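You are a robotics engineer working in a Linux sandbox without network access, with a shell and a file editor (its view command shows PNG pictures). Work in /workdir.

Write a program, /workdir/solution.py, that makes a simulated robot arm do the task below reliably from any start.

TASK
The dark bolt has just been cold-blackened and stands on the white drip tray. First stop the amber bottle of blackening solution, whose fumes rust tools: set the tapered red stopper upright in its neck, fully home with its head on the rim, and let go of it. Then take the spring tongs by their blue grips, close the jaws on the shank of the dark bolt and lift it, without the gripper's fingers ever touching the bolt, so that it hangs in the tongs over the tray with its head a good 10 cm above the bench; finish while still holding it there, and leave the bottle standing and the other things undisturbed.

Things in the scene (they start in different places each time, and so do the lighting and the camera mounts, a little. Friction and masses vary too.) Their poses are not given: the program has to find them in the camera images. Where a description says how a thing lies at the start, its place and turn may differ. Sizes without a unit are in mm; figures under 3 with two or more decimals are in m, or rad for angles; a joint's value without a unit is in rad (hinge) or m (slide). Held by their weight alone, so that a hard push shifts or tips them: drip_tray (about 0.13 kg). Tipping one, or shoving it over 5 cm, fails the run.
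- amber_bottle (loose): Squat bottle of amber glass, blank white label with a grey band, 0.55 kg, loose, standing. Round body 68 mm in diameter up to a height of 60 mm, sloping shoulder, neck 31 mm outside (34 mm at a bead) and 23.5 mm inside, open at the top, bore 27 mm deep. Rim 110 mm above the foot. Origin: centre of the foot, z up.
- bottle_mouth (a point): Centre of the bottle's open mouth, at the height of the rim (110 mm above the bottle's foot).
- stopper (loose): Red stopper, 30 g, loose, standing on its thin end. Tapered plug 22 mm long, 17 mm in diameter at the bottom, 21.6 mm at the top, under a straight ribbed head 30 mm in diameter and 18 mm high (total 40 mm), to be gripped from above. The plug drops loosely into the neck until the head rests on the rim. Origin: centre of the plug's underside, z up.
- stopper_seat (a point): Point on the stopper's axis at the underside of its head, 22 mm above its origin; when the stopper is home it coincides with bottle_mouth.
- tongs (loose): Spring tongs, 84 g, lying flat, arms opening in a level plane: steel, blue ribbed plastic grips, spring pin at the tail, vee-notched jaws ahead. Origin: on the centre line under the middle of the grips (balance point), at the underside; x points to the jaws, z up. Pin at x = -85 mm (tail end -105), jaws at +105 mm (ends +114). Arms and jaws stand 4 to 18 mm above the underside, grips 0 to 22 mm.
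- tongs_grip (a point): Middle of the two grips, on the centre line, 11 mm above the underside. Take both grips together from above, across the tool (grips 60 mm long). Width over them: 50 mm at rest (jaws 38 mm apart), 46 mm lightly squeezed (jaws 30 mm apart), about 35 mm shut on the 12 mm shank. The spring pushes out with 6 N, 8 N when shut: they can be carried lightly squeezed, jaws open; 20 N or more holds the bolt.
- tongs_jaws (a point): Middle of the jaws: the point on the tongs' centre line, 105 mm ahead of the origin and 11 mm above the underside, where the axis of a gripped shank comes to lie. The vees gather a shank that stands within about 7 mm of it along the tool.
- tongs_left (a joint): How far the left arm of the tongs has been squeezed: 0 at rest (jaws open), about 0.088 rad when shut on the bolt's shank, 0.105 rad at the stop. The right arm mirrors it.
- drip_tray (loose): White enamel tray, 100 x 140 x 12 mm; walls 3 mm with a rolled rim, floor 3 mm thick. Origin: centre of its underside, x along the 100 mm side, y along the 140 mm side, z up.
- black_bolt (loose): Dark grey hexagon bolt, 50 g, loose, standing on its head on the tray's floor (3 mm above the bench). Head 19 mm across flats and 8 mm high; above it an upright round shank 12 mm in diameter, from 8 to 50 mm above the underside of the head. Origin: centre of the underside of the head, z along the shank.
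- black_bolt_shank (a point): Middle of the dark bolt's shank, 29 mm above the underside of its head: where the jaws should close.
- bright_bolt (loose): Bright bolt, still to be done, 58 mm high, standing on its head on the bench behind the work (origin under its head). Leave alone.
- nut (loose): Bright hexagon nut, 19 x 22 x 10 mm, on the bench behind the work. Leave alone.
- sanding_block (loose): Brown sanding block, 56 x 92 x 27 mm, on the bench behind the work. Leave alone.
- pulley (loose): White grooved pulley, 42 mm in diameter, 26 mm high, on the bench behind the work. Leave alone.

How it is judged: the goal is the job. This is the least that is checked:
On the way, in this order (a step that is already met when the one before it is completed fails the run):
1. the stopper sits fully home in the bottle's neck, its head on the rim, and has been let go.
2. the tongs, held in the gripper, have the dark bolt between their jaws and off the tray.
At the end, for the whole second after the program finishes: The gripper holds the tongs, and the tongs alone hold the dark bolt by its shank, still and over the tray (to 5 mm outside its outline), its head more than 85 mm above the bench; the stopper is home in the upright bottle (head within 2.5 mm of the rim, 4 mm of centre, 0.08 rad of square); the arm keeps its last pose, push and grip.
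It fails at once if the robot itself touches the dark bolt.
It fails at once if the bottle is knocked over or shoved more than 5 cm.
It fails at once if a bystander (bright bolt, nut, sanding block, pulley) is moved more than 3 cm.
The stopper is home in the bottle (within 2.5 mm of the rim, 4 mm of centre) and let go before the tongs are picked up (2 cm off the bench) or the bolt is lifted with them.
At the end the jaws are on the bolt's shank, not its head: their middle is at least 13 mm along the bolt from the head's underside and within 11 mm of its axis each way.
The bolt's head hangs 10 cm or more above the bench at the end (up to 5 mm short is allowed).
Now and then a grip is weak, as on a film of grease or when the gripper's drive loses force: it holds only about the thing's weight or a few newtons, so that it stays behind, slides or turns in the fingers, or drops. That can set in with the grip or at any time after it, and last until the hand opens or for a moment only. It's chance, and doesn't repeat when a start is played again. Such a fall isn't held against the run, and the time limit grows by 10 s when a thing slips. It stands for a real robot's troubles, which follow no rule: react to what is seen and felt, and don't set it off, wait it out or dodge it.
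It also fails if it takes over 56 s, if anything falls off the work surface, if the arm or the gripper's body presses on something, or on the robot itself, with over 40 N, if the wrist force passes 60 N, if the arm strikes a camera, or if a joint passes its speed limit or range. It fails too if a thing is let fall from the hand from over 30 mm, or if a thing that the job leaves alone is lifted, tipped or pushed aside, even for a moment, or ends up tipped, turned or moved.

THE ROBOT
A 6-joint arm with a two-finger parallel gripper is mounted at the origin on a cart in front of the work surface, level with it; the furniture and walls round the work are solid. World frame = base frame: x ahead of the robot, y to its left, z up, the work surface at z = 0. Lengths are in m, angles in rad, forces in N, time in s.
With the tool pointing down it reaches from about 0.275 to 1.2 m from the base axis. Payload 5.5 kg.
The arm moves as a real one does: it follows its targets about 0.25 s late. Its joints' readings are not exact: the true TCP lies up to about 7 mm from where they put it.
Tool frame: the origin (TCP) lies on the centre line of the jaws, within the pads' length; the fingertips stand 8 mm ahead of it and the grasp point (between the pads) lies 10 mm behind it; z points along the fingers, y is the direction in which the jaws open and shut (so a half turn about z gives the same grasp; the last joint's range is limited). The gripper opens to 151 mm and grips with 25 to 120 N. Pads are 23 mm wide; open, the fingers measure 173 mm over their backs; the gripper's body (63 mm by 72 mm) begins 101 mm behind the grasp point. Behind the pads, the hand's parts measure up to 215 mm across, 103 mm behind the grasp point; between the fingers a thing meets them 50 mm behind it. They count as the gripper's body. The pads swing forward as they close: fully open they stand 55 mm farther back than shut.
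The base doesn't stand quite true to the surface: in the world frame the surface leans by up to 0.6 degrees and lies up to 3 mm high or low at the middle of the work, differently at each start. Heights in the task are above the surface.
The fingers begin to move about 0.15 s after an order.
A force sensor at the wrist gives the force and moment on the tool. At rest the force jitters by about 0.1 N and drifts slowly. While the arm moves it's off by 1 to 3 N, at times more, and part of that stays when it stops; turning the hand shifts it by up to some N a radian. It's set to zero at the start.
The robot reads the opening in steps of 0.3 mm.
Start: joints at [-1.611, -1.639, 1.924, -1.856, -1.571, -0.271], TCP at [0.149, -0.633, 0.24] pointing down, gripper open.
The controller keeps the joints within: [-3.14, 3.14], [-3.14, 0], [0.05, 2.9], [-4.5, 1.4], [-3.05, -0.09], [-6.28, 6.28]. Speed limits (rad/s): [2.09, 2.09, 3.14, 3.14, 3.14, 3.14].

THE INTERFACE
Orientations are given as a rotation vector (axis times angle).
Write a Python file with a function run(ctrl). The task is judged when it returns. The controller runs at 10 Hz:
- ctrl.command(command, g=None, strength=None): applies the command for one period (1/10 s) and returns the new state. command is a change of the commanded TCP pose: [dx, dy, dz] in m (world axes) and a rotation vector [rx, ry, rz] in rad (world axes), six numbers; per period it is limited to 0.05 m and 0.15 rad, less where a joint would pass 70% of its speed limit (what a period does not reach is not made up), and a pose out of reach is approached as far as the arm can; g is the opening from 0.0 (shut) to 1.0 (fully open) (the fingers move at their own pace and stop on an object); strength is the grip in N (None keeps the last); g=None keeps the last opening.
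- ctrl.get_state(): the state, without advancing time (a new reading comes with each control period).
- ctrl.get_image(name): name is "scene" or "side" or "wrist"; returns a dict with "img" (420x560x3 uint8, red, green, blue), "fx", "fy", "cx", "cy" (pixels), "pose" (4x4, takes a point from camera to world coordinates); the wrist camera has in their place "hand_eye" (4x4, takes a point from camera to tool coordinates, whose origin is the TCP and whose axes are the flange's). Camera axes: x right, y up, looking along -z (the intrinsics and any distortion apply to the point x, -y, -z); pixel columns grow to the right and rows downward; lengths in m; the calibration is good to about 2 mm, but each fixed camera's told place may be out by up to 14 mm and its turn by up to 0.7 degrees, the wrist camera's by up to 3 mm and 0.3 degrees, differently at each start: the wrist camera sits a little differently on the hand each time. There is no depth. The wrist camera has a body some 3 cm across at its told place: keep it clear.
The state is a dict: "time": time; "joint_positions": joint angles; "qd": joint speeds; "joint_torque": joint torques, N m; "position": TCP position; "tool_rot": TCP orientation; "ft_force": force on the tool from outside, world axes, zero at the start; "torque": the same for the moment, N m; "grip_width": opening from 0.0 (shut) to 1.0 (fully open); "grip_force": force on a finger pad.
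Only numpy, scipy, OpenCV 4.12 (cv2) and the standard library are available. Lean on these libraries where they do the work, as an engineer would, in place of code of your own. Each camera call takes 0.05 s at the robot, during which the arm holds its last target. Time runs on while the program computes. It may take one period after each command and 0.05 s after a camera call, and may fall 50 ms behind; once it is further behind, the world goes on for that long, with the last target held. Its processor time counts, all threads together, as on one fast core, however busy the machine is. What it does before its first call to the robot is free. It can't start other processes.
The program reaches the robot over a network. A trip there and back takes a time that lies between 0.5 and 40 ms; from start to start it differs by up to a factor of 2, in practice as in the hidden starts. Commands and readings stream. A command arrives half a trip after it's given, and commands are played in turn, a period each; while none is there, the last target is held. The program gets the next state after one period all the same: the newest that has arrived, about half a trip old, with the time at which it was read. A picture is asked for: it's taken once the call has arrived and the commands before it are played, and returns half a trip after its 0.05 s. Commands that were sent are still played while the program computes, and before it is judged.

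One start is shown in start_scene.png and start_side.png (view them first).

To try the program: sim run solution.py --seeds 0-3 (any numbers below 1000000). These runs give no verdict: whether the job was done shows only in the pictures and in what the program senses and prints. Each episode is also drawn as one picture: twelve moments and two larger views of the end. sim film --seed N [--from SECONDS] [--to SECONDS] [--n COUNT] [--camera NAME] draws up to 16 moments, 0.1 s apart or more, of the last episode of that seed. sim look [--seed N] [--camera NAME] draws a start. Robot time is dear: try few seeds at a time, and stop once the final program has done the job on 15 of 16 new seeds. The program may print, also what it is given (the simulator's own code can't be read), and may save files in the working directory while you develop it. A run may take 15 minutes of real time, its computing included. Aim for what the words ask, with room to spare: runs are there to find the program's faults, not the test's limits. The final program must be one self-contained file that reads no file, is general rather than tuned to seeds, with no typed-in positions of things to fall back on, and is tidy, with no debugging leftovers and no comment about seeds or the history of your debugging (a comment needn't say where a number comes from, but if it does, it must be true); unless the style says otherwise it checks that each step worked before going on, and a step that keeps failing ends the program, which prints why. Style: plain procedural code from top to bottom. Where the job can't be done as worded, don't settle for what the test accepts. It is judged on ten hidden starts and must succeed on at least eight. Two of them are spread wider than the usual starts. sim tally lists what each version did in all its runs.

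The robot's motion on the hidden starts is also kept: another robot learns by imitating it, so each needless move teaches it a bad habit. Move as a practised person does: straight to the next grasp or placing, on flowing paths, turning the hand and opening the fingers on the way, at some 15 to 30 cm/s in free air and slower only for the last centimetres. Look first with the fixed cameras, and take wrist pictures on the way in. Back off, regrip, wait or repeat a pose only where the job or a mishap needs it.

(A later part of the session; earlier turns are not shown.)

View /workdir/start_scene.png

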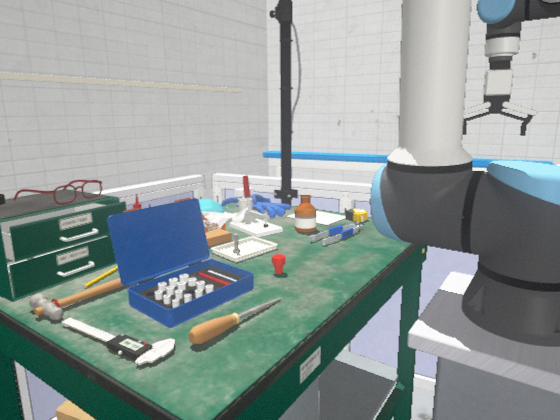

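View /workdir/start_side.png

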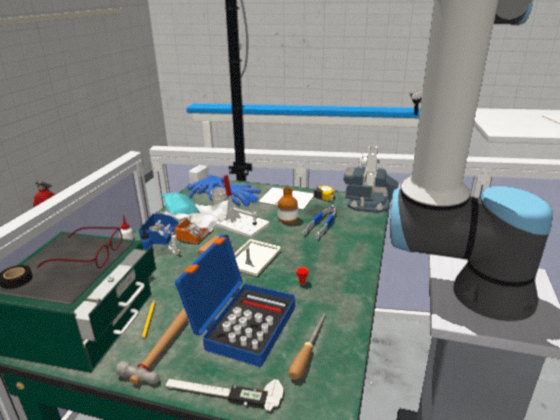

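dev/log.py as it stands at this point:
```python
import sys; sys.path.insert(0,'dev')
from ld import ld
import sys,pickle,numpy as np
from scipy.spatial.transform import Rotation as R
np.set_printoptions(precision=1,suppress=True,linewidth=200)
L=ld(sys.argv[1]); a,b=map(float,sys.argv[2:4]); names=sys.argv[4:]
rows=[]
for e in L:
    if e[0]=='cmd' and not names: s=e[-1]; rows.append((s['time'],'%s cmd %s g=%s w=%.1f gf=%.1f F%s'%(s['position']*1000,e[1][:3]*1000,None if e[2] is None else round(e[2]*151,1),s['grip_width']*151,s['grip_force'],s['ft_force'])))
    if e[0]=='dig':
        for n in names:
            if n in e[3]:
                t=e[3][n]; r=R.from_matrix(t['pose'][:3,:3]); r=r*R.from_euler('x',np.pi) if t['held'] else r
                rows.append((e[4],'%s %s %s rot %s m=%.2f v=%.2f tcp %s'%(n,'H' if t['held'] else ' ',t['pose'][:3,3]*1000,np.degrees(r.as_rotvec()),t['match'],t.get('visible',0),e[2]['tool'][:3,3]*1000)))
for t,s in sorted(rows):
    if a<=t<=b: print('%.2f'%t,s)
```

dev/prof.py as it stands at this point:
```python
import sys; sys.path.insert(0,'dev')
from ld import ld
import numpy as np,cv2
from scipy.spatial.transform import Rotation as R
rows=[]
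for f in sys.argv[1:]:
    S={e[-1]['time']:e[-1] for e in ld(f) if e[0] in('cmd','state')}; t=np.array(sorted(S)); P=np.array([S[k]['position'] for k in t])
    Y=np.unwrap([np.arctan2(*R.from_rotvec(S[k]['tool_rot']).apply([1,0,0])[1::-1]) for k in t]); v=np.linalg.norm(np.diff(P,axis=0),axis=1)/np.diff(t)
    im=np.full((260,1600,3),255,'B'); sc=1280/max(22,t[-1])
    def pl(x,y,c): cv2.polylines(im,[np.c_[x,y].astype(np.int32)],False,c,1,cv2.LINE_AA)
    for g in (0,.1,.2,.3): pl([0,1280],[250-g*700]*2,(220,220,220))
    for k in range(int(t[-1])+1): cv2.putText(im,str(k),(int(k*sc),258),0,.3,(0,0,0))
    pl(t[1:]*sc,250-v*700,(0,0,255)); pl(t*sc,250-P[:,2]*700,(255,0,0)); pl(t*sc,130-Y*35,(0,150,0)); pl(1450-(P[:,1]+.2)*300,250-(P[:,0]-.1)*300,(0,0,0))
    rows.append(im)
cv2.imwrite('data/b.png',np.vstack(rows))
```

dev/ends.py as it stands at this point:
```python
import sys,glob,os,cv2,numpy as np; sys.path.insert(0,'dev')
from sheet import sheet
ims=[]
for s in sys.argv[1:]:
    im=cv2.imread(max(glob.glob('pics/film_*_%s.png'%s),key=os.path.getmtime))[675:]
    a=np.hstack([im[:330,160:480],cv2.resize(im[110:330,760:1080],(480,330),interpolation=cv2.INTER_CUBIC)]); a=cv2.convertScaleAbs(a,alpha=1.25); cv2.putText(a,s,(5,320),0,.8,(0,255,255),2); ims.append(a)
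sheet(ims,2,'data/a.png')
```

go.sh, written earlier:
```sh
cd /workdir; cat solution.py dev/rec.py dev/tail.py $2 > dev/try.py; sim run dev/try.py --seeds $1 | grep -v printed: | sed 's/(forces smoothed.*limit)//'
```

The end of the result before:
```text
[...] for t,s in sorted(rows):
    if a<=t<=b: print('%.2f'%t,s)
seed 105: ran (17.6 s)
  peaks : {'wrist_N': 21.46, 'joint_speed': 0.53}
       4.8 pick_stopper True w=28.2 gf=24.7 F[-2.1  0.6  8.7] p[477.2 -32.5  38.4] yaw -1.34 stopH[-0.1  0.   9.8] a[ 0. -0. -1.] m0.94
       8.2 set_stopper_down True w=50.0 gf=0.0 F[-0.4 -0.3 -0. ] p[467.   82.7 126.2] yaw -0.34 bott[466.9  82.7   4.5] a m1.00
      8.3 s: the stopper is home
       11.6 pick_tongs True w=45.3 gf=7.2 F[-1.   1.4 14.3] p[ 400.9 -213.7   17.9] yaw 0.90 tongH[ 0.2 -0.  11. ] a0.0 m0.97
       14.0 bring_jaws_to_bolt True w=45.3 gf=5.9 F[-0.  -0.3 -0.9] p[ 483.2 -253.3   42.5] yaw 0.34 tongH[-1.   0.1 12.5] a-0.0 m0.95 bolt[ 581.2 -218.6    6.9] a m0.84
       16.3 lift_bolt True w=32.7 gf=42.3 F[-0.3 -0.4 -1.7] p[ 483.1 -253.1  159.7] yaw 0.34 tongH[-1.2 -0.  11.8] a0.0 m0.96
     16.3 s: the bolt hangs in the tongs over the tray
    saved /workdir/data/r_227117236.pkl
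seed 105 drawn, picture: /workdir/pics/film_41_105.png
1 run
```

```bash
cd /workdir; python3 dev/log.py data/r_227117236.pkl 2.5 8.3 bottle; python3 dev/prof.py data/r_227117236.pkl; cat > dev/inj_blind.py <<'E'
def sight(*a,**k): return None
E
bash dev/go.sh 17 dev/inj_blind.py
```

View /workdir/data/b.png

```text
3.28 bottle   [465.6  84.5   2.9] rot [ 0. -0.  0.] m=1.00 v=0.40 tcp [482.9 -50.8 228.1]
3.55 bottle   [465.6  84.5   2.9] rot [ 0. -0.  0.] m=0.00 v=0.40 tcp [477.9 -33.3 159. ]
3.82 bottle   [465.6  84.5   2.9] rot [ 0. -0.  0.] m=0.00 v=0.40 tcp [476.5 -30.9  98.2]
4.08 bottle   [465.6  84.5   2.9] rot [ 0. -0.  0.] m=0.00 v=0.40 tcp [476.2 -31.2  64. ]
4.35 bottle   [465.6  84.5   2.9] rot [ 0. -0.  0.] m=0.00 v=0.40 tcp [476.4 -31.7  46.8]
5.02 bottle   [465.6  84.5   2.9] rot [ 0. -0.  0.] m=0.00 v=0.40 tcp [477.2 -32.5  38.4]
5.28 bottle   [465.6  84.5   2.9] rot [ 0. -0.  0.] m=0.00 v=0.40 tcp [476.6 -32.2  42.1]
5.55 bottle   [465.6  84.5   2.9] rot [ 0. -0.  0.] m=0.00 v=0.40 tcp [477.1 -31.9  73.7]
5.82 bottle   [465.6  84.5   2.9] rot [ 0. -0.  0.] m=0.00 v=0.40 tcp [477.  -20.6 130.1]
6.08 bottle   [465.6  84.5   2.9] rot [ 0. -0.  0.] m=0.00 v=0.40 tcp [474.    7.2 168.8]
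6.34 bottle   [466.3  83.6   3.4] rot [-0. -0.  0.] m=1.00 v=0.44 tcp [470.7  37.1 182. ]
6.61 bottle   [466.6  83.5   3.6] rot [-0. -0. -0.] m=1.00 v=0.78 tcp [467.9  65.8 181.2]
6.87 bottle   [466.8  82.8   4.1] rot [-0. -0. -0.] m=1.00 v=0.76 tcp [466.6  79.8 164. ]
7.13 bottle   [466.9  82.8   4.2] rot [-0.   0.  -0.1] m=1.00 v=0.65 tcp [466.5  83.  145.3]
7.39 bottle   [466.9  82.7   4.5] rot [-0.   0.  -0.1] m=1.00 v=0.61 tcp [466.6  83.  134.1]
seed 17: ran (19.05 s, 0.08 s of it while the program computed)
  peaks : {'wrist_N': 23.22, 'joint_speed': 0.44}
      0.1 s: looking for the stopper
       6.0 pick_stopper True w=28.2 gf=24.5 F[-3.2  0.4 11.5] p[473.2 121.5  37.9] yaw -1.34 bott[454.   16.3   5.6] a m0.97 stopH[-0.1  0.  10. ] a[ 0. -0. -1.] m0.88
       9.6 set_stopper_down True w=50.0 gf=0.0 F[-0.1  0.3  0.4] p[455.2  17.5 124.7] yaw -0.34 tong[ 466.7 -155.9    5.6] a m0.95 bott[455.2  17.4   5.9] a m1.00
      9.6 s: the stopper is home
       13.0 pick_tongs True w=45.3 gf=7.5 F[-1.4  0.8 14.7] p[ 467.7 -153.3   17.8] yaw 1.02 bolt[ 570.  -231.9    5.2] a m1.00 tongH[ 0.2 -0.  11.3] a0.0 m0.97
       15.3 bring_jaws_to_bolt True w=45.3 gf=5.8 F[ 0.2 -0.4 -0.7] p[ 470.7 -261.9   39.5] yaw 0.31 bolt[ 569.8 -230.1    5.7] a m0.98 tongH[-1.  -0.  13.4] a0.0 m0.96
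       17.7 lift_bolt True w=32.4 gf=41.7 F[-0.5  0.5 -1. ] p[ 470.8 -261.9  158. ] yaw 0.31 tongH[-1.1 -0.1 12.8] a0.0 m0.93
     17.7 s: the bolt hangs in the tongs over the tray
    saved /workdir/data/r_227191847.pkl
seed 17 drawn, picture: /workdir/pics/film_42_17.png
1 run
```

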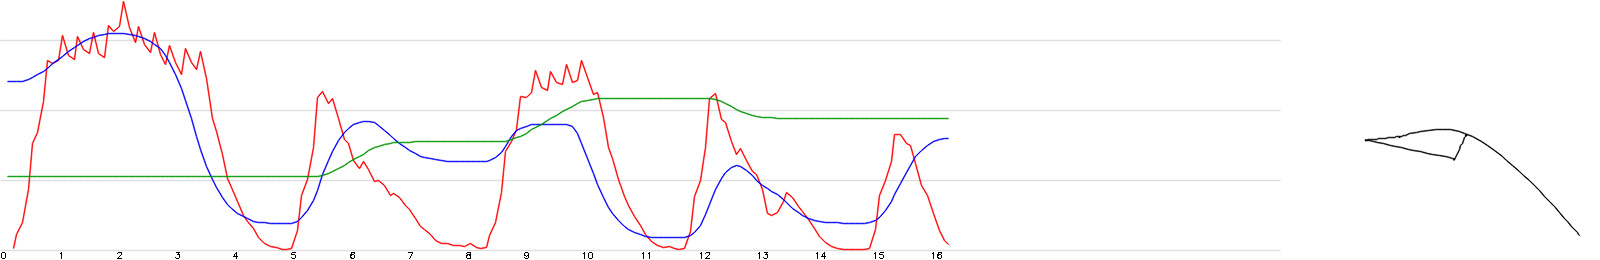

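```bash
cd /workdir; md5sum solution.py; sim run solution.py --seeds 200-203 | grep -v "printed:\|drawn"; python3 dev/ends.py 200 201 202 203
```

View /workdir/data/a.png

```text
80d3d7668a0435089c24139519099a42  solution.py
seed 200: ran (20.0 s)
  peaks (forces smoothed over 0.04 s; joint_speed as a share of its limit): {'wrist_N': 15.63, 'joint_speed': 0.51}
      8.8 s: the stopper is home
     18.7 s: the bolt hangs in the tongs over the tray
seed 201: ran (17.86 s)
  peaks (forces smoothed over 0.04 s; joint_speed as a share of its limit): {'wrist_N': 15.64, 'joint_speed': 0.33}
      8.2 s: the stopper is home
     16.6 s: the bolt hangs in the tongs over the tray
seed 202: ran (21.57 s)
  peaks (forces smoothed over 0.04 s; joint_speed as a share of its limit): {'wrist_N': 21.1, 'joint_speed': 0.38}
      9.2 s: the stopper is home
     20.3 s: the bolt hangs in the tongs over the tray
seed 203: ran (18.87 s)
  peaks (forces smoothed over 0.04 s; joint_speed as a share of its limit): {'wrist_N': 18.7, 'joint_speed': 0.44}
      8.7 s: the stopper is home
     17.6 s: the bolt hangs in the tongs over the tray
4 run
```

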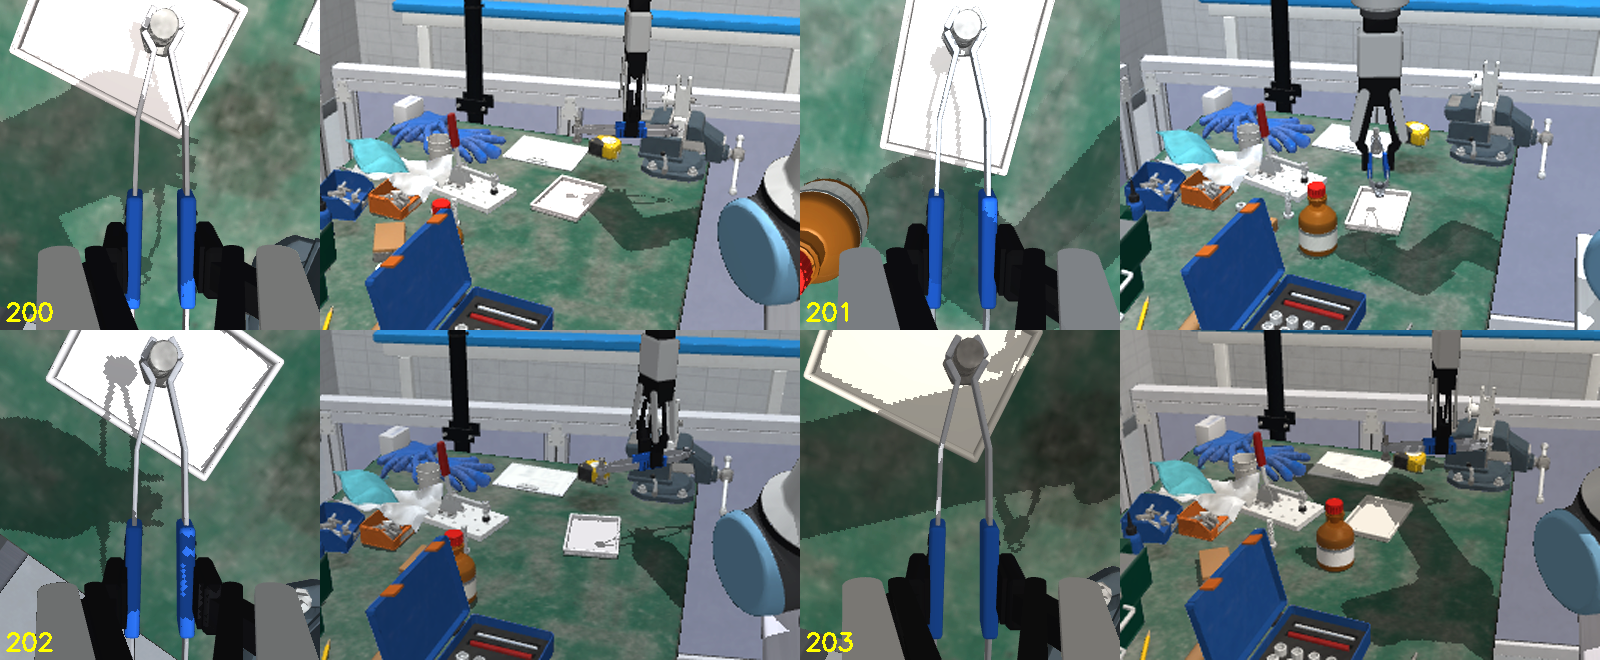

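```bash
cd /workdir; sim run solution.py --seeds 204-207 | grep -v "printed:\|drawn"; python3 dev/ends.py 204 205 206 207
```

View /workdir/data/a.png

```text
seed 204: ran (19.07 s)
  peaks (forces smoothed over 0.04 s; joint_speed as a share of its limit): {'wrist_N': 13.46, 'joint_speed': 0.43}
      8.9 s: the stopper is home
     17.8 s: the bolt hangs in the tongs over the tray
seed 205: ran (18.55 s)
  peaks (forces smoothed over 0.04 s; joint_speed as a share of its limit): {'wrist_N': 16.08, 'joint_speed': 0.29}
      8.7 s: the stopper is home
     17.2 s: the bolt hangs in the tongs over the tray
seed 206: ran (19.86 s)
  peaks (forces smoothed over 0.04 s; joint_speed as a share of its limit): {'wrist_N': 21.78, 'joint_speed': 0.44}
      9.1 s: the stopper is home
     18.6 s: the bolt hangs in the tongs over the tray
seed 207: ran (18.62 s)
  peaks (forces smoothed over 0.04 s; joint_speed as a share of its limit): {'wrist_N': 18.44, 'joint_speed': 0.46}
      9.3 s: the stopper is home
     17.3 s: the bolt hangs in the tongs over the tray
4 run
```

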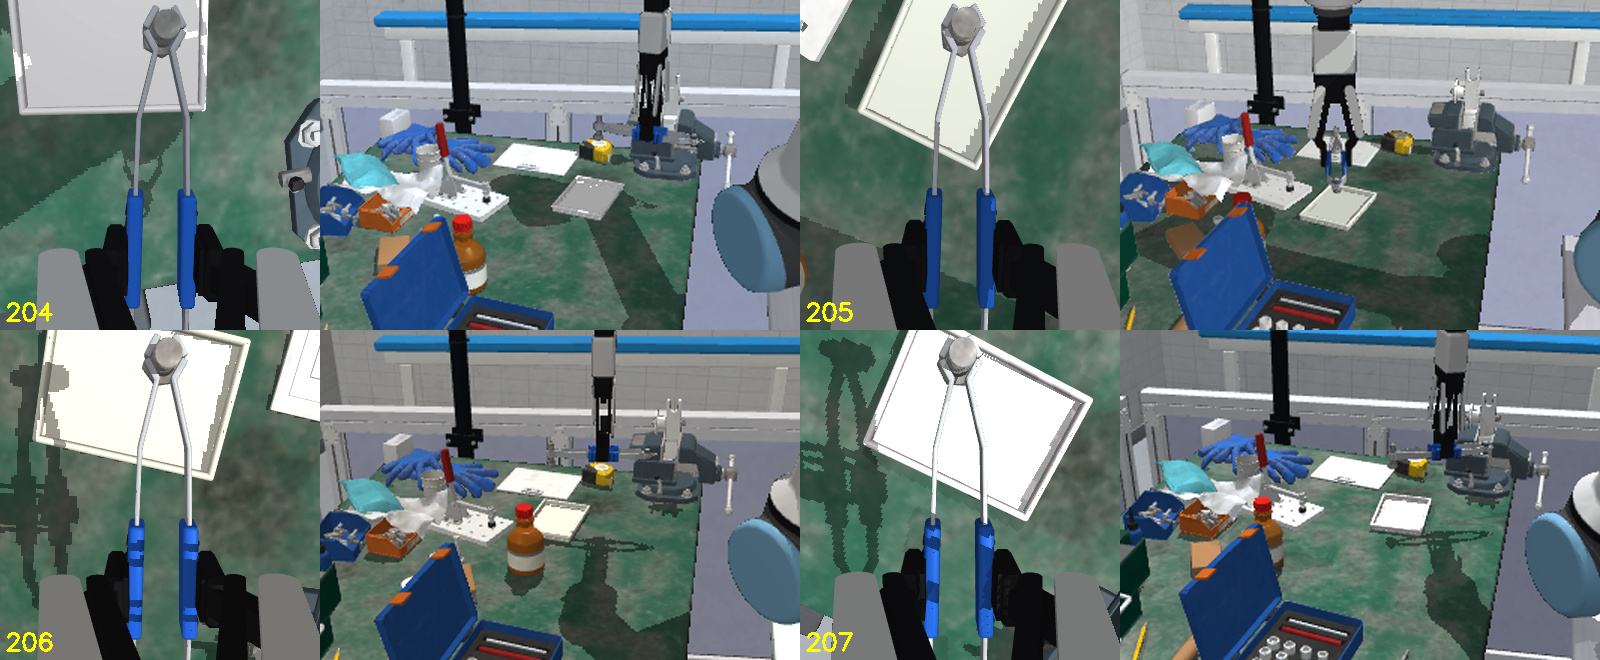

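```bash
cd /workdir; sim run solution.py --seeds 208-211 | grep -v "printed:\|drawn"; python3 dev/ends.py 208 209 210 211
```

View /workdir/data/a.png

```text
seed 208: ran (21.57 s)
  peaks (forces smoothed over 0.04 s; joint_speed as a share of its limit): {'wrist_N': 18.24, 'joint_speed': 0.39}
      3.3 s: looking for the bottle
     10.6 s: the stopper is home
     20.3 s: the bolt hangs in the tongs over the tray
seed 209: ran (20.58 s)
  peaks (forces smoothed over 0.04 s; joint_speed as a share of its limit): {'wrist_N': 15.28, 'joint_speed': 0.48}
      8.7 s: the stopper is home
     19.3 s: the bolt hangs in the tongs over the tray
seed 210: ran (20.06 s)
  peaks (forces smoothed over 0.04 s; joint_speed as a share of its limit): {'wrist_N': 23.55, 'joint_speed': 0.51}
      9.1 s: the stopper is home
     18.8 s: the bolt hangs in the tongs over the tray
seed 211: ran (17.97 s)
  peaks (forces smoothed over 0.04 s; joint_speed as a share of its limit): {'wrist_N': 20.98, 'joint_speed': 0.3}
      8.6 s: the stopper is home
     16.7 s: the bolt hangs in the tongs over the tray
4 run
```

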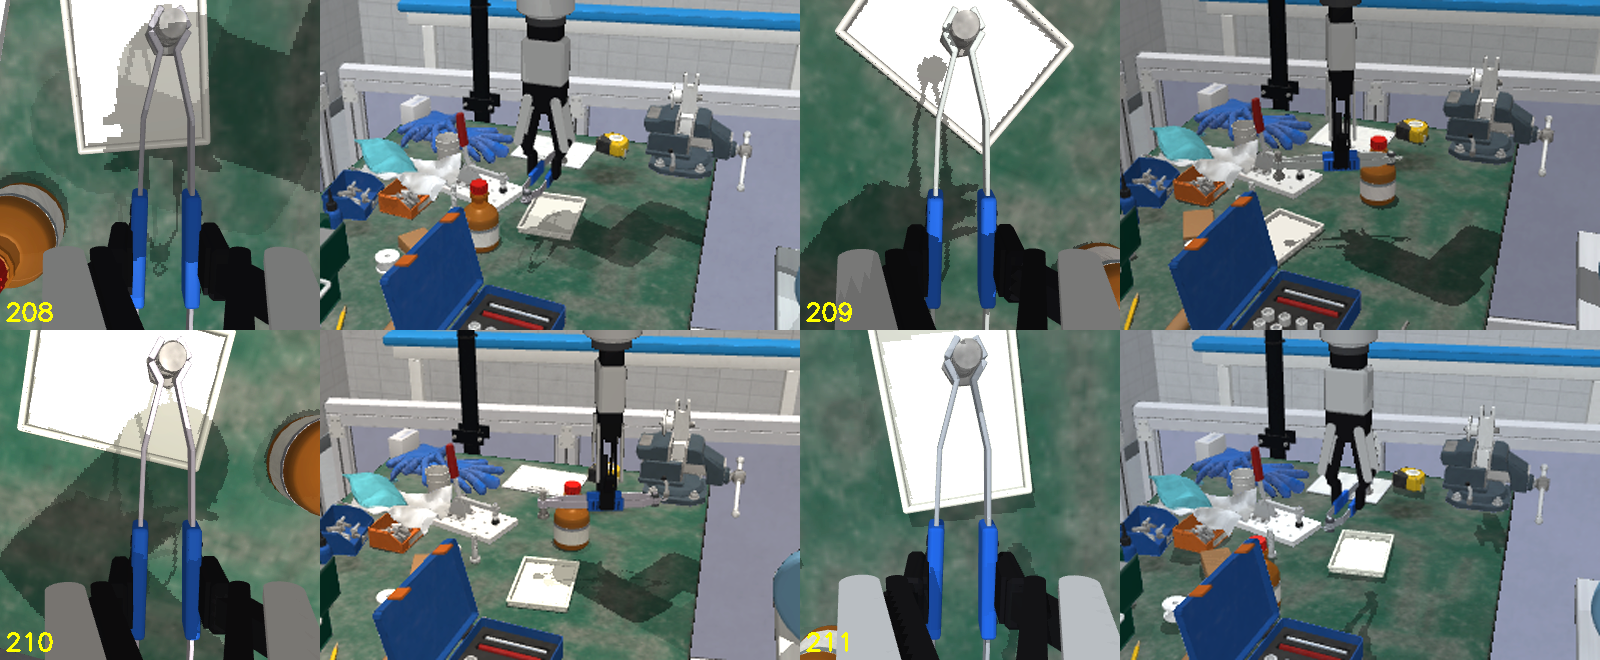

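```bash
cd /workdir; sim film --seed 208 --from 2 --to 8 --n 12; sim run solution.py --seeds 212-215 | grep -v "printed:\|drawn"; python3 dev/ends.py 212 213 214 215; ls -t pics | head
```

View /workdir/data/a.png

```text
picture: /workdir/pics/part_14_208.png
seed 212: ran (19.92 s)
  peaks (forces smoothed over 0.04 s; joint_speed as a share of its limit): {'wrist_N': 20.58, 'joint_speed': 0.28}
      9.3 s: the stopper is home
     18.6 s: the bolt hangs in the tongs over the tray
seed 213: ran (18.42 s)
  peaks (forces smoothed over 0.04 s; joint_speed as a share of its limit): {'wrist_N': 17.86, 'joint_speed': 0.5}
      8.4 s: the stopper is home
     17.1 s: the bolt hangs in the tongs over the tray
seed 214: ran (18.47 s)
  peaks (forces smoothed over 0.04 s; joint_speed as a share of its limit): {'wrist_N': 17.23, 'joint_speed': 0.33}
      8.5 s: the stopper is home
     17.2 s: the bolt hangs in the tongs over the tray
seed 215: ran (17.76 s)
  peaks (forces smoothed over 0.04 s; joint_speed as a share of its limit): {'wrist_N': 18.47, 'joint_speed': 0.34}
      8.8 s: the stopper is home
     16.5 s: the bolt hangs in the tongs over the tray
4 run
film_58_215.png
film_58_214.png
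film_58_213.png
film_58_212.png
part_14_208.png
film_54_211.png
film_54_210.png
film_54_209.png
film_54_208.png
film_50_207.png
```

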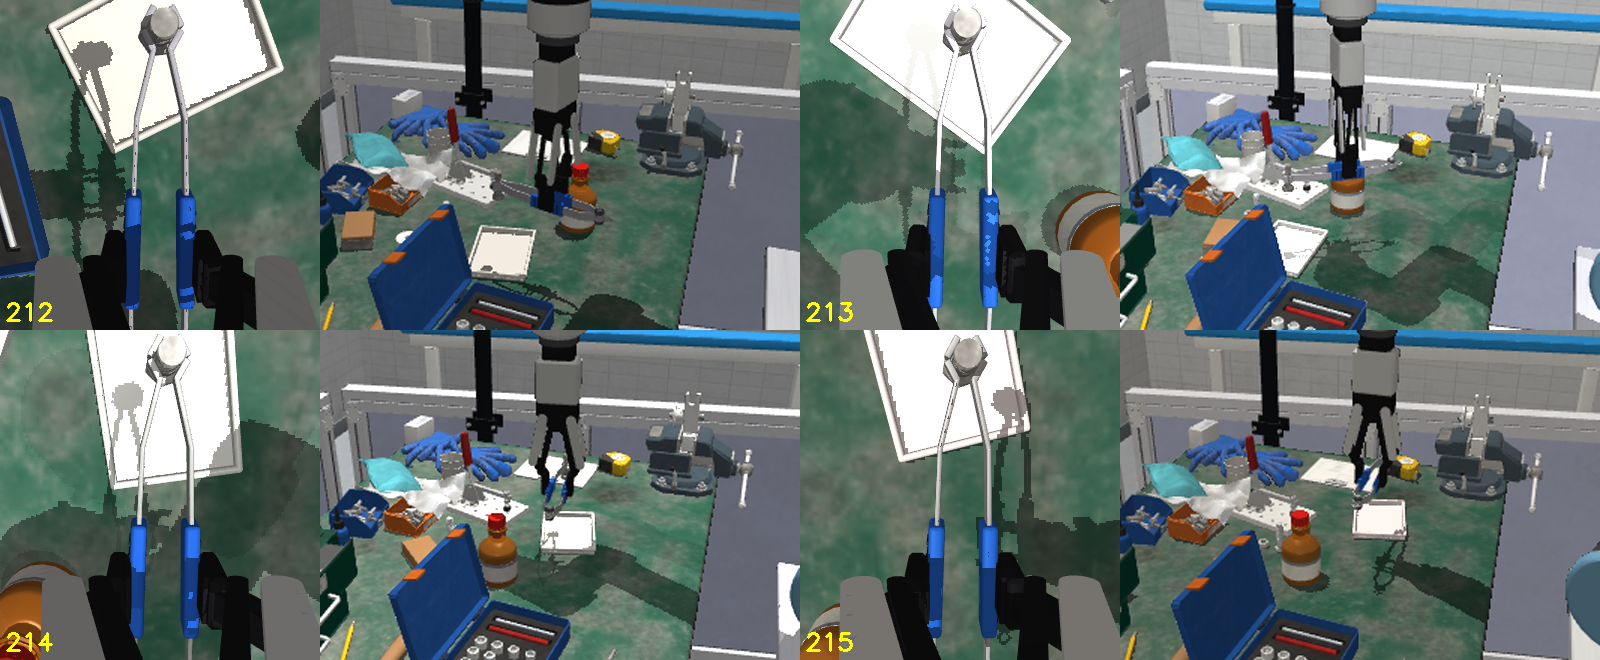

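View /workdir/pics/part_14_208.png

View /workdir/pics/film_58_213.png

```bash
cd /workdir; sim tally | tail -5; md5sum solution.py; grep -n -i "seed\|open(\|pickle\|debug" solution.py; sed -n 1057,1082p solution.py
```

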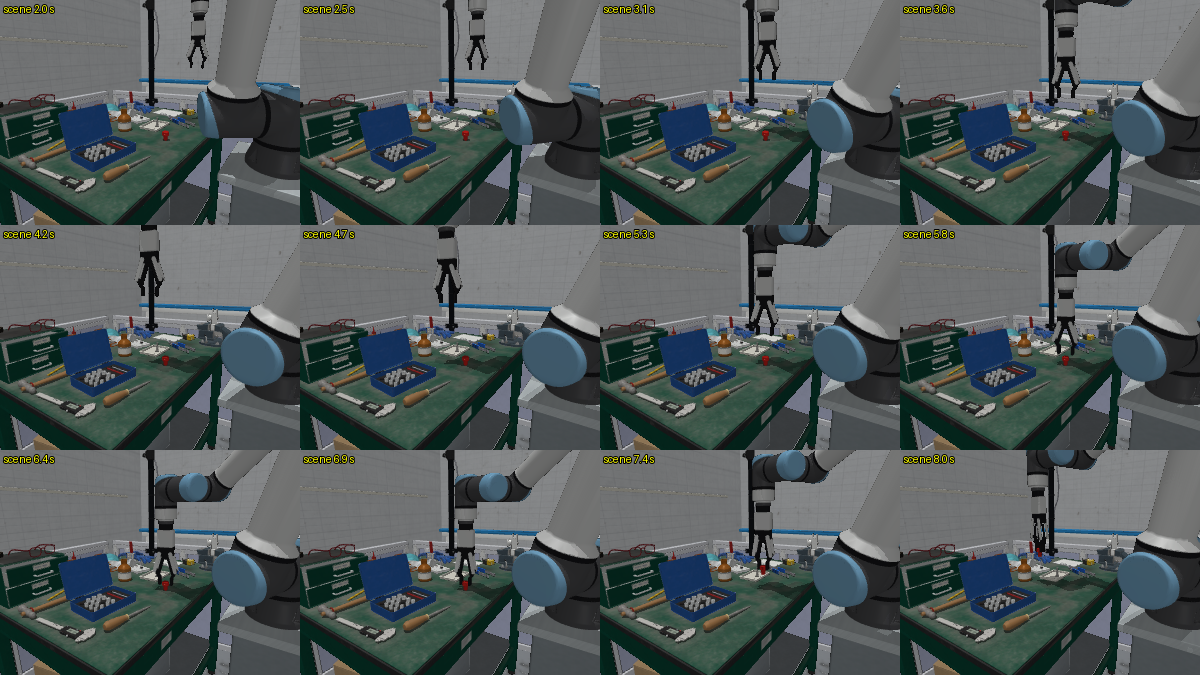

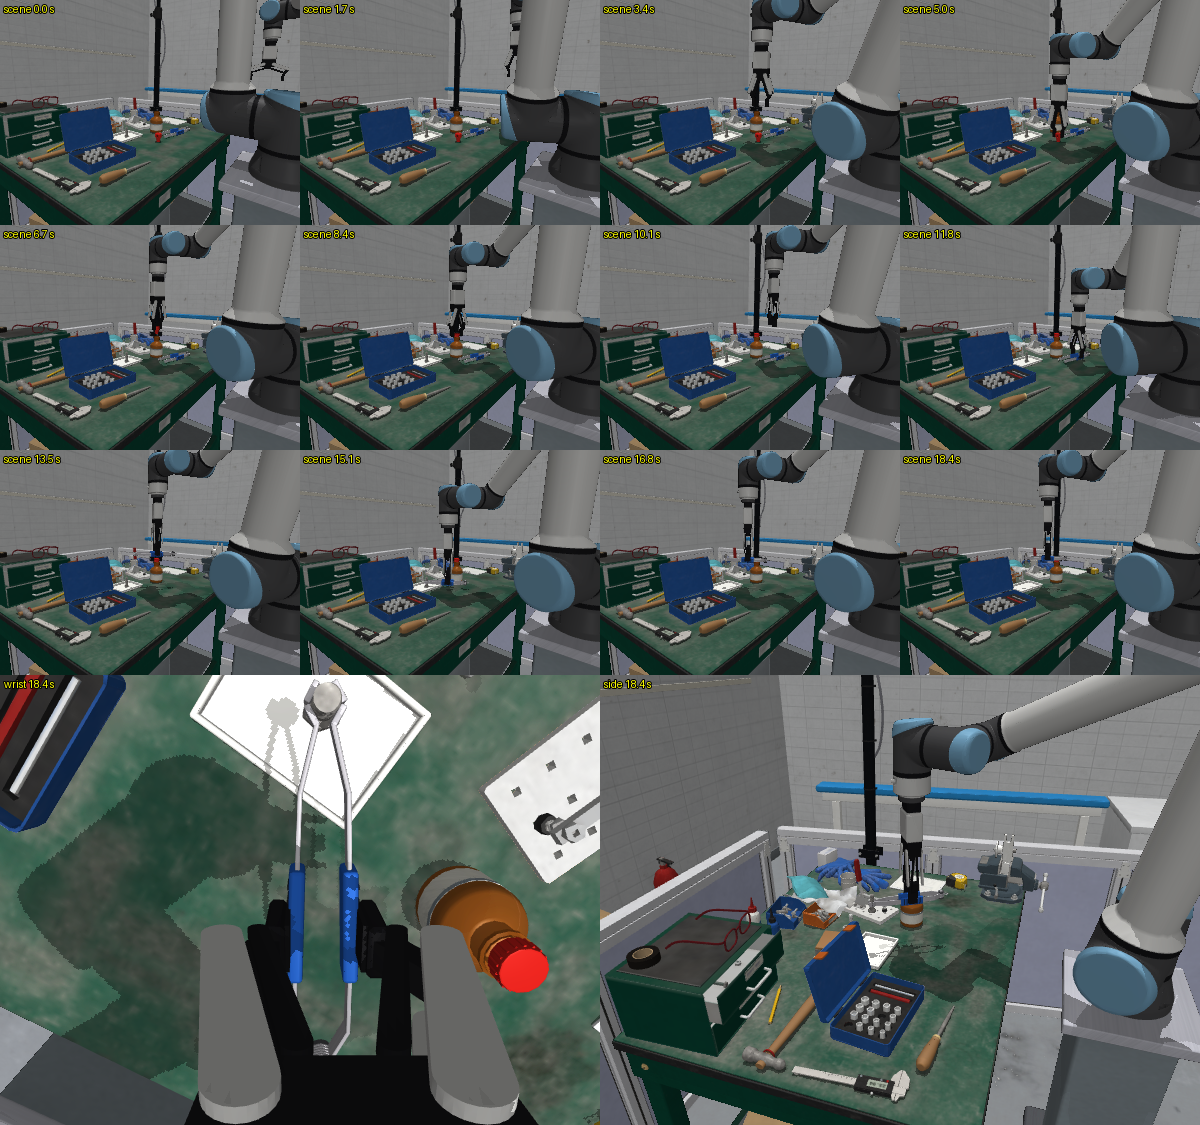

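```text
version 12, dev/try.py: 1 runs, on seeds 15; peak wrist force 18 N, highest fall 0 mm, largest shift of a thing to be left alone 0 mm
version 13, solution.py: 10 runs, on seeds 100-109; peak wrist force 22 N, highest fall 0 mm, largest shift of a thing to be left alone 2 mm
version 14, dev/try.py: 1 runs, on seeds 105; peak wrist force 22 N, highest fall 0 mm, largest shift of a thing to be left alone 0 mm
version 15, dev/try.py: 1 runs, on seeds 17; peak wrist force 23 N, highest fall 0 mm, largest shift of a thing to be left alone 0 mm
version 16, solution.py as it stands: 16 runs, on seeds 200-215; peak wrist force 24 N, highest fall 0 mm, largest shift of a thing to be left alone 1 mm
80d3d7668a0435089c24139519099a42  solution.py
def approach_work(fixed_views):
    """Look with the fixed cameras and come in over the stopper, until it and the bottle have their places."""
    stopper = bench["stopper spot"] = sight(fixed_views, redness, (31, 46), PLUG_LENGTH, 0.3)
    bottle = sight(fixed_views, amberness, (68, 70), 75 * MM)
    if stopper is not None:
        fly_in(bottle)
    if "stopper" not in things:
        bench["stopper spot"] = None
    elif "bottle" not in things and bottle is not None and apart(bottle, stopper) < 0.25:
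        # The hand hides the bottle. The fixed cameras err on it much as they did on the stopper.
        pose = upright(bottle + place_of("stopper") - stopper - PLUG_LENGTH * UP)
        things["bottle"] = new_thing(pose, AMBER_SHAPE, amberness, variances((8, 8, 2)))
        things["bottle"].update({"seen from": tool_now(), "seen at": -np.inf})
    need("stopper")
    need("bottle")
    bench["stopper spot"] = place_of("stopper") * [1, 1, 0]
    bench["height"] = (place_of("stopper")[2] - PLUG_LENGTH + place_of("bottle")[2]) / 2
    clear_map(things["stopper"]["pose"], (35 * MM, 35 * MM))


def stop_bottle():
    for attempt in range(ATTEMPTS + 1):
        place, axis, held = place_of("stopper"), things["stopper"]["pose"][:3, 2], False
        if axis[2] > 0.7:
            in_the_way = around_stopper(place) if attempt else ring(place_of("bottle"), 34)
            held = pick_stopper(stopper_yaw(place, robot["pose"][3], in_the_way))
```

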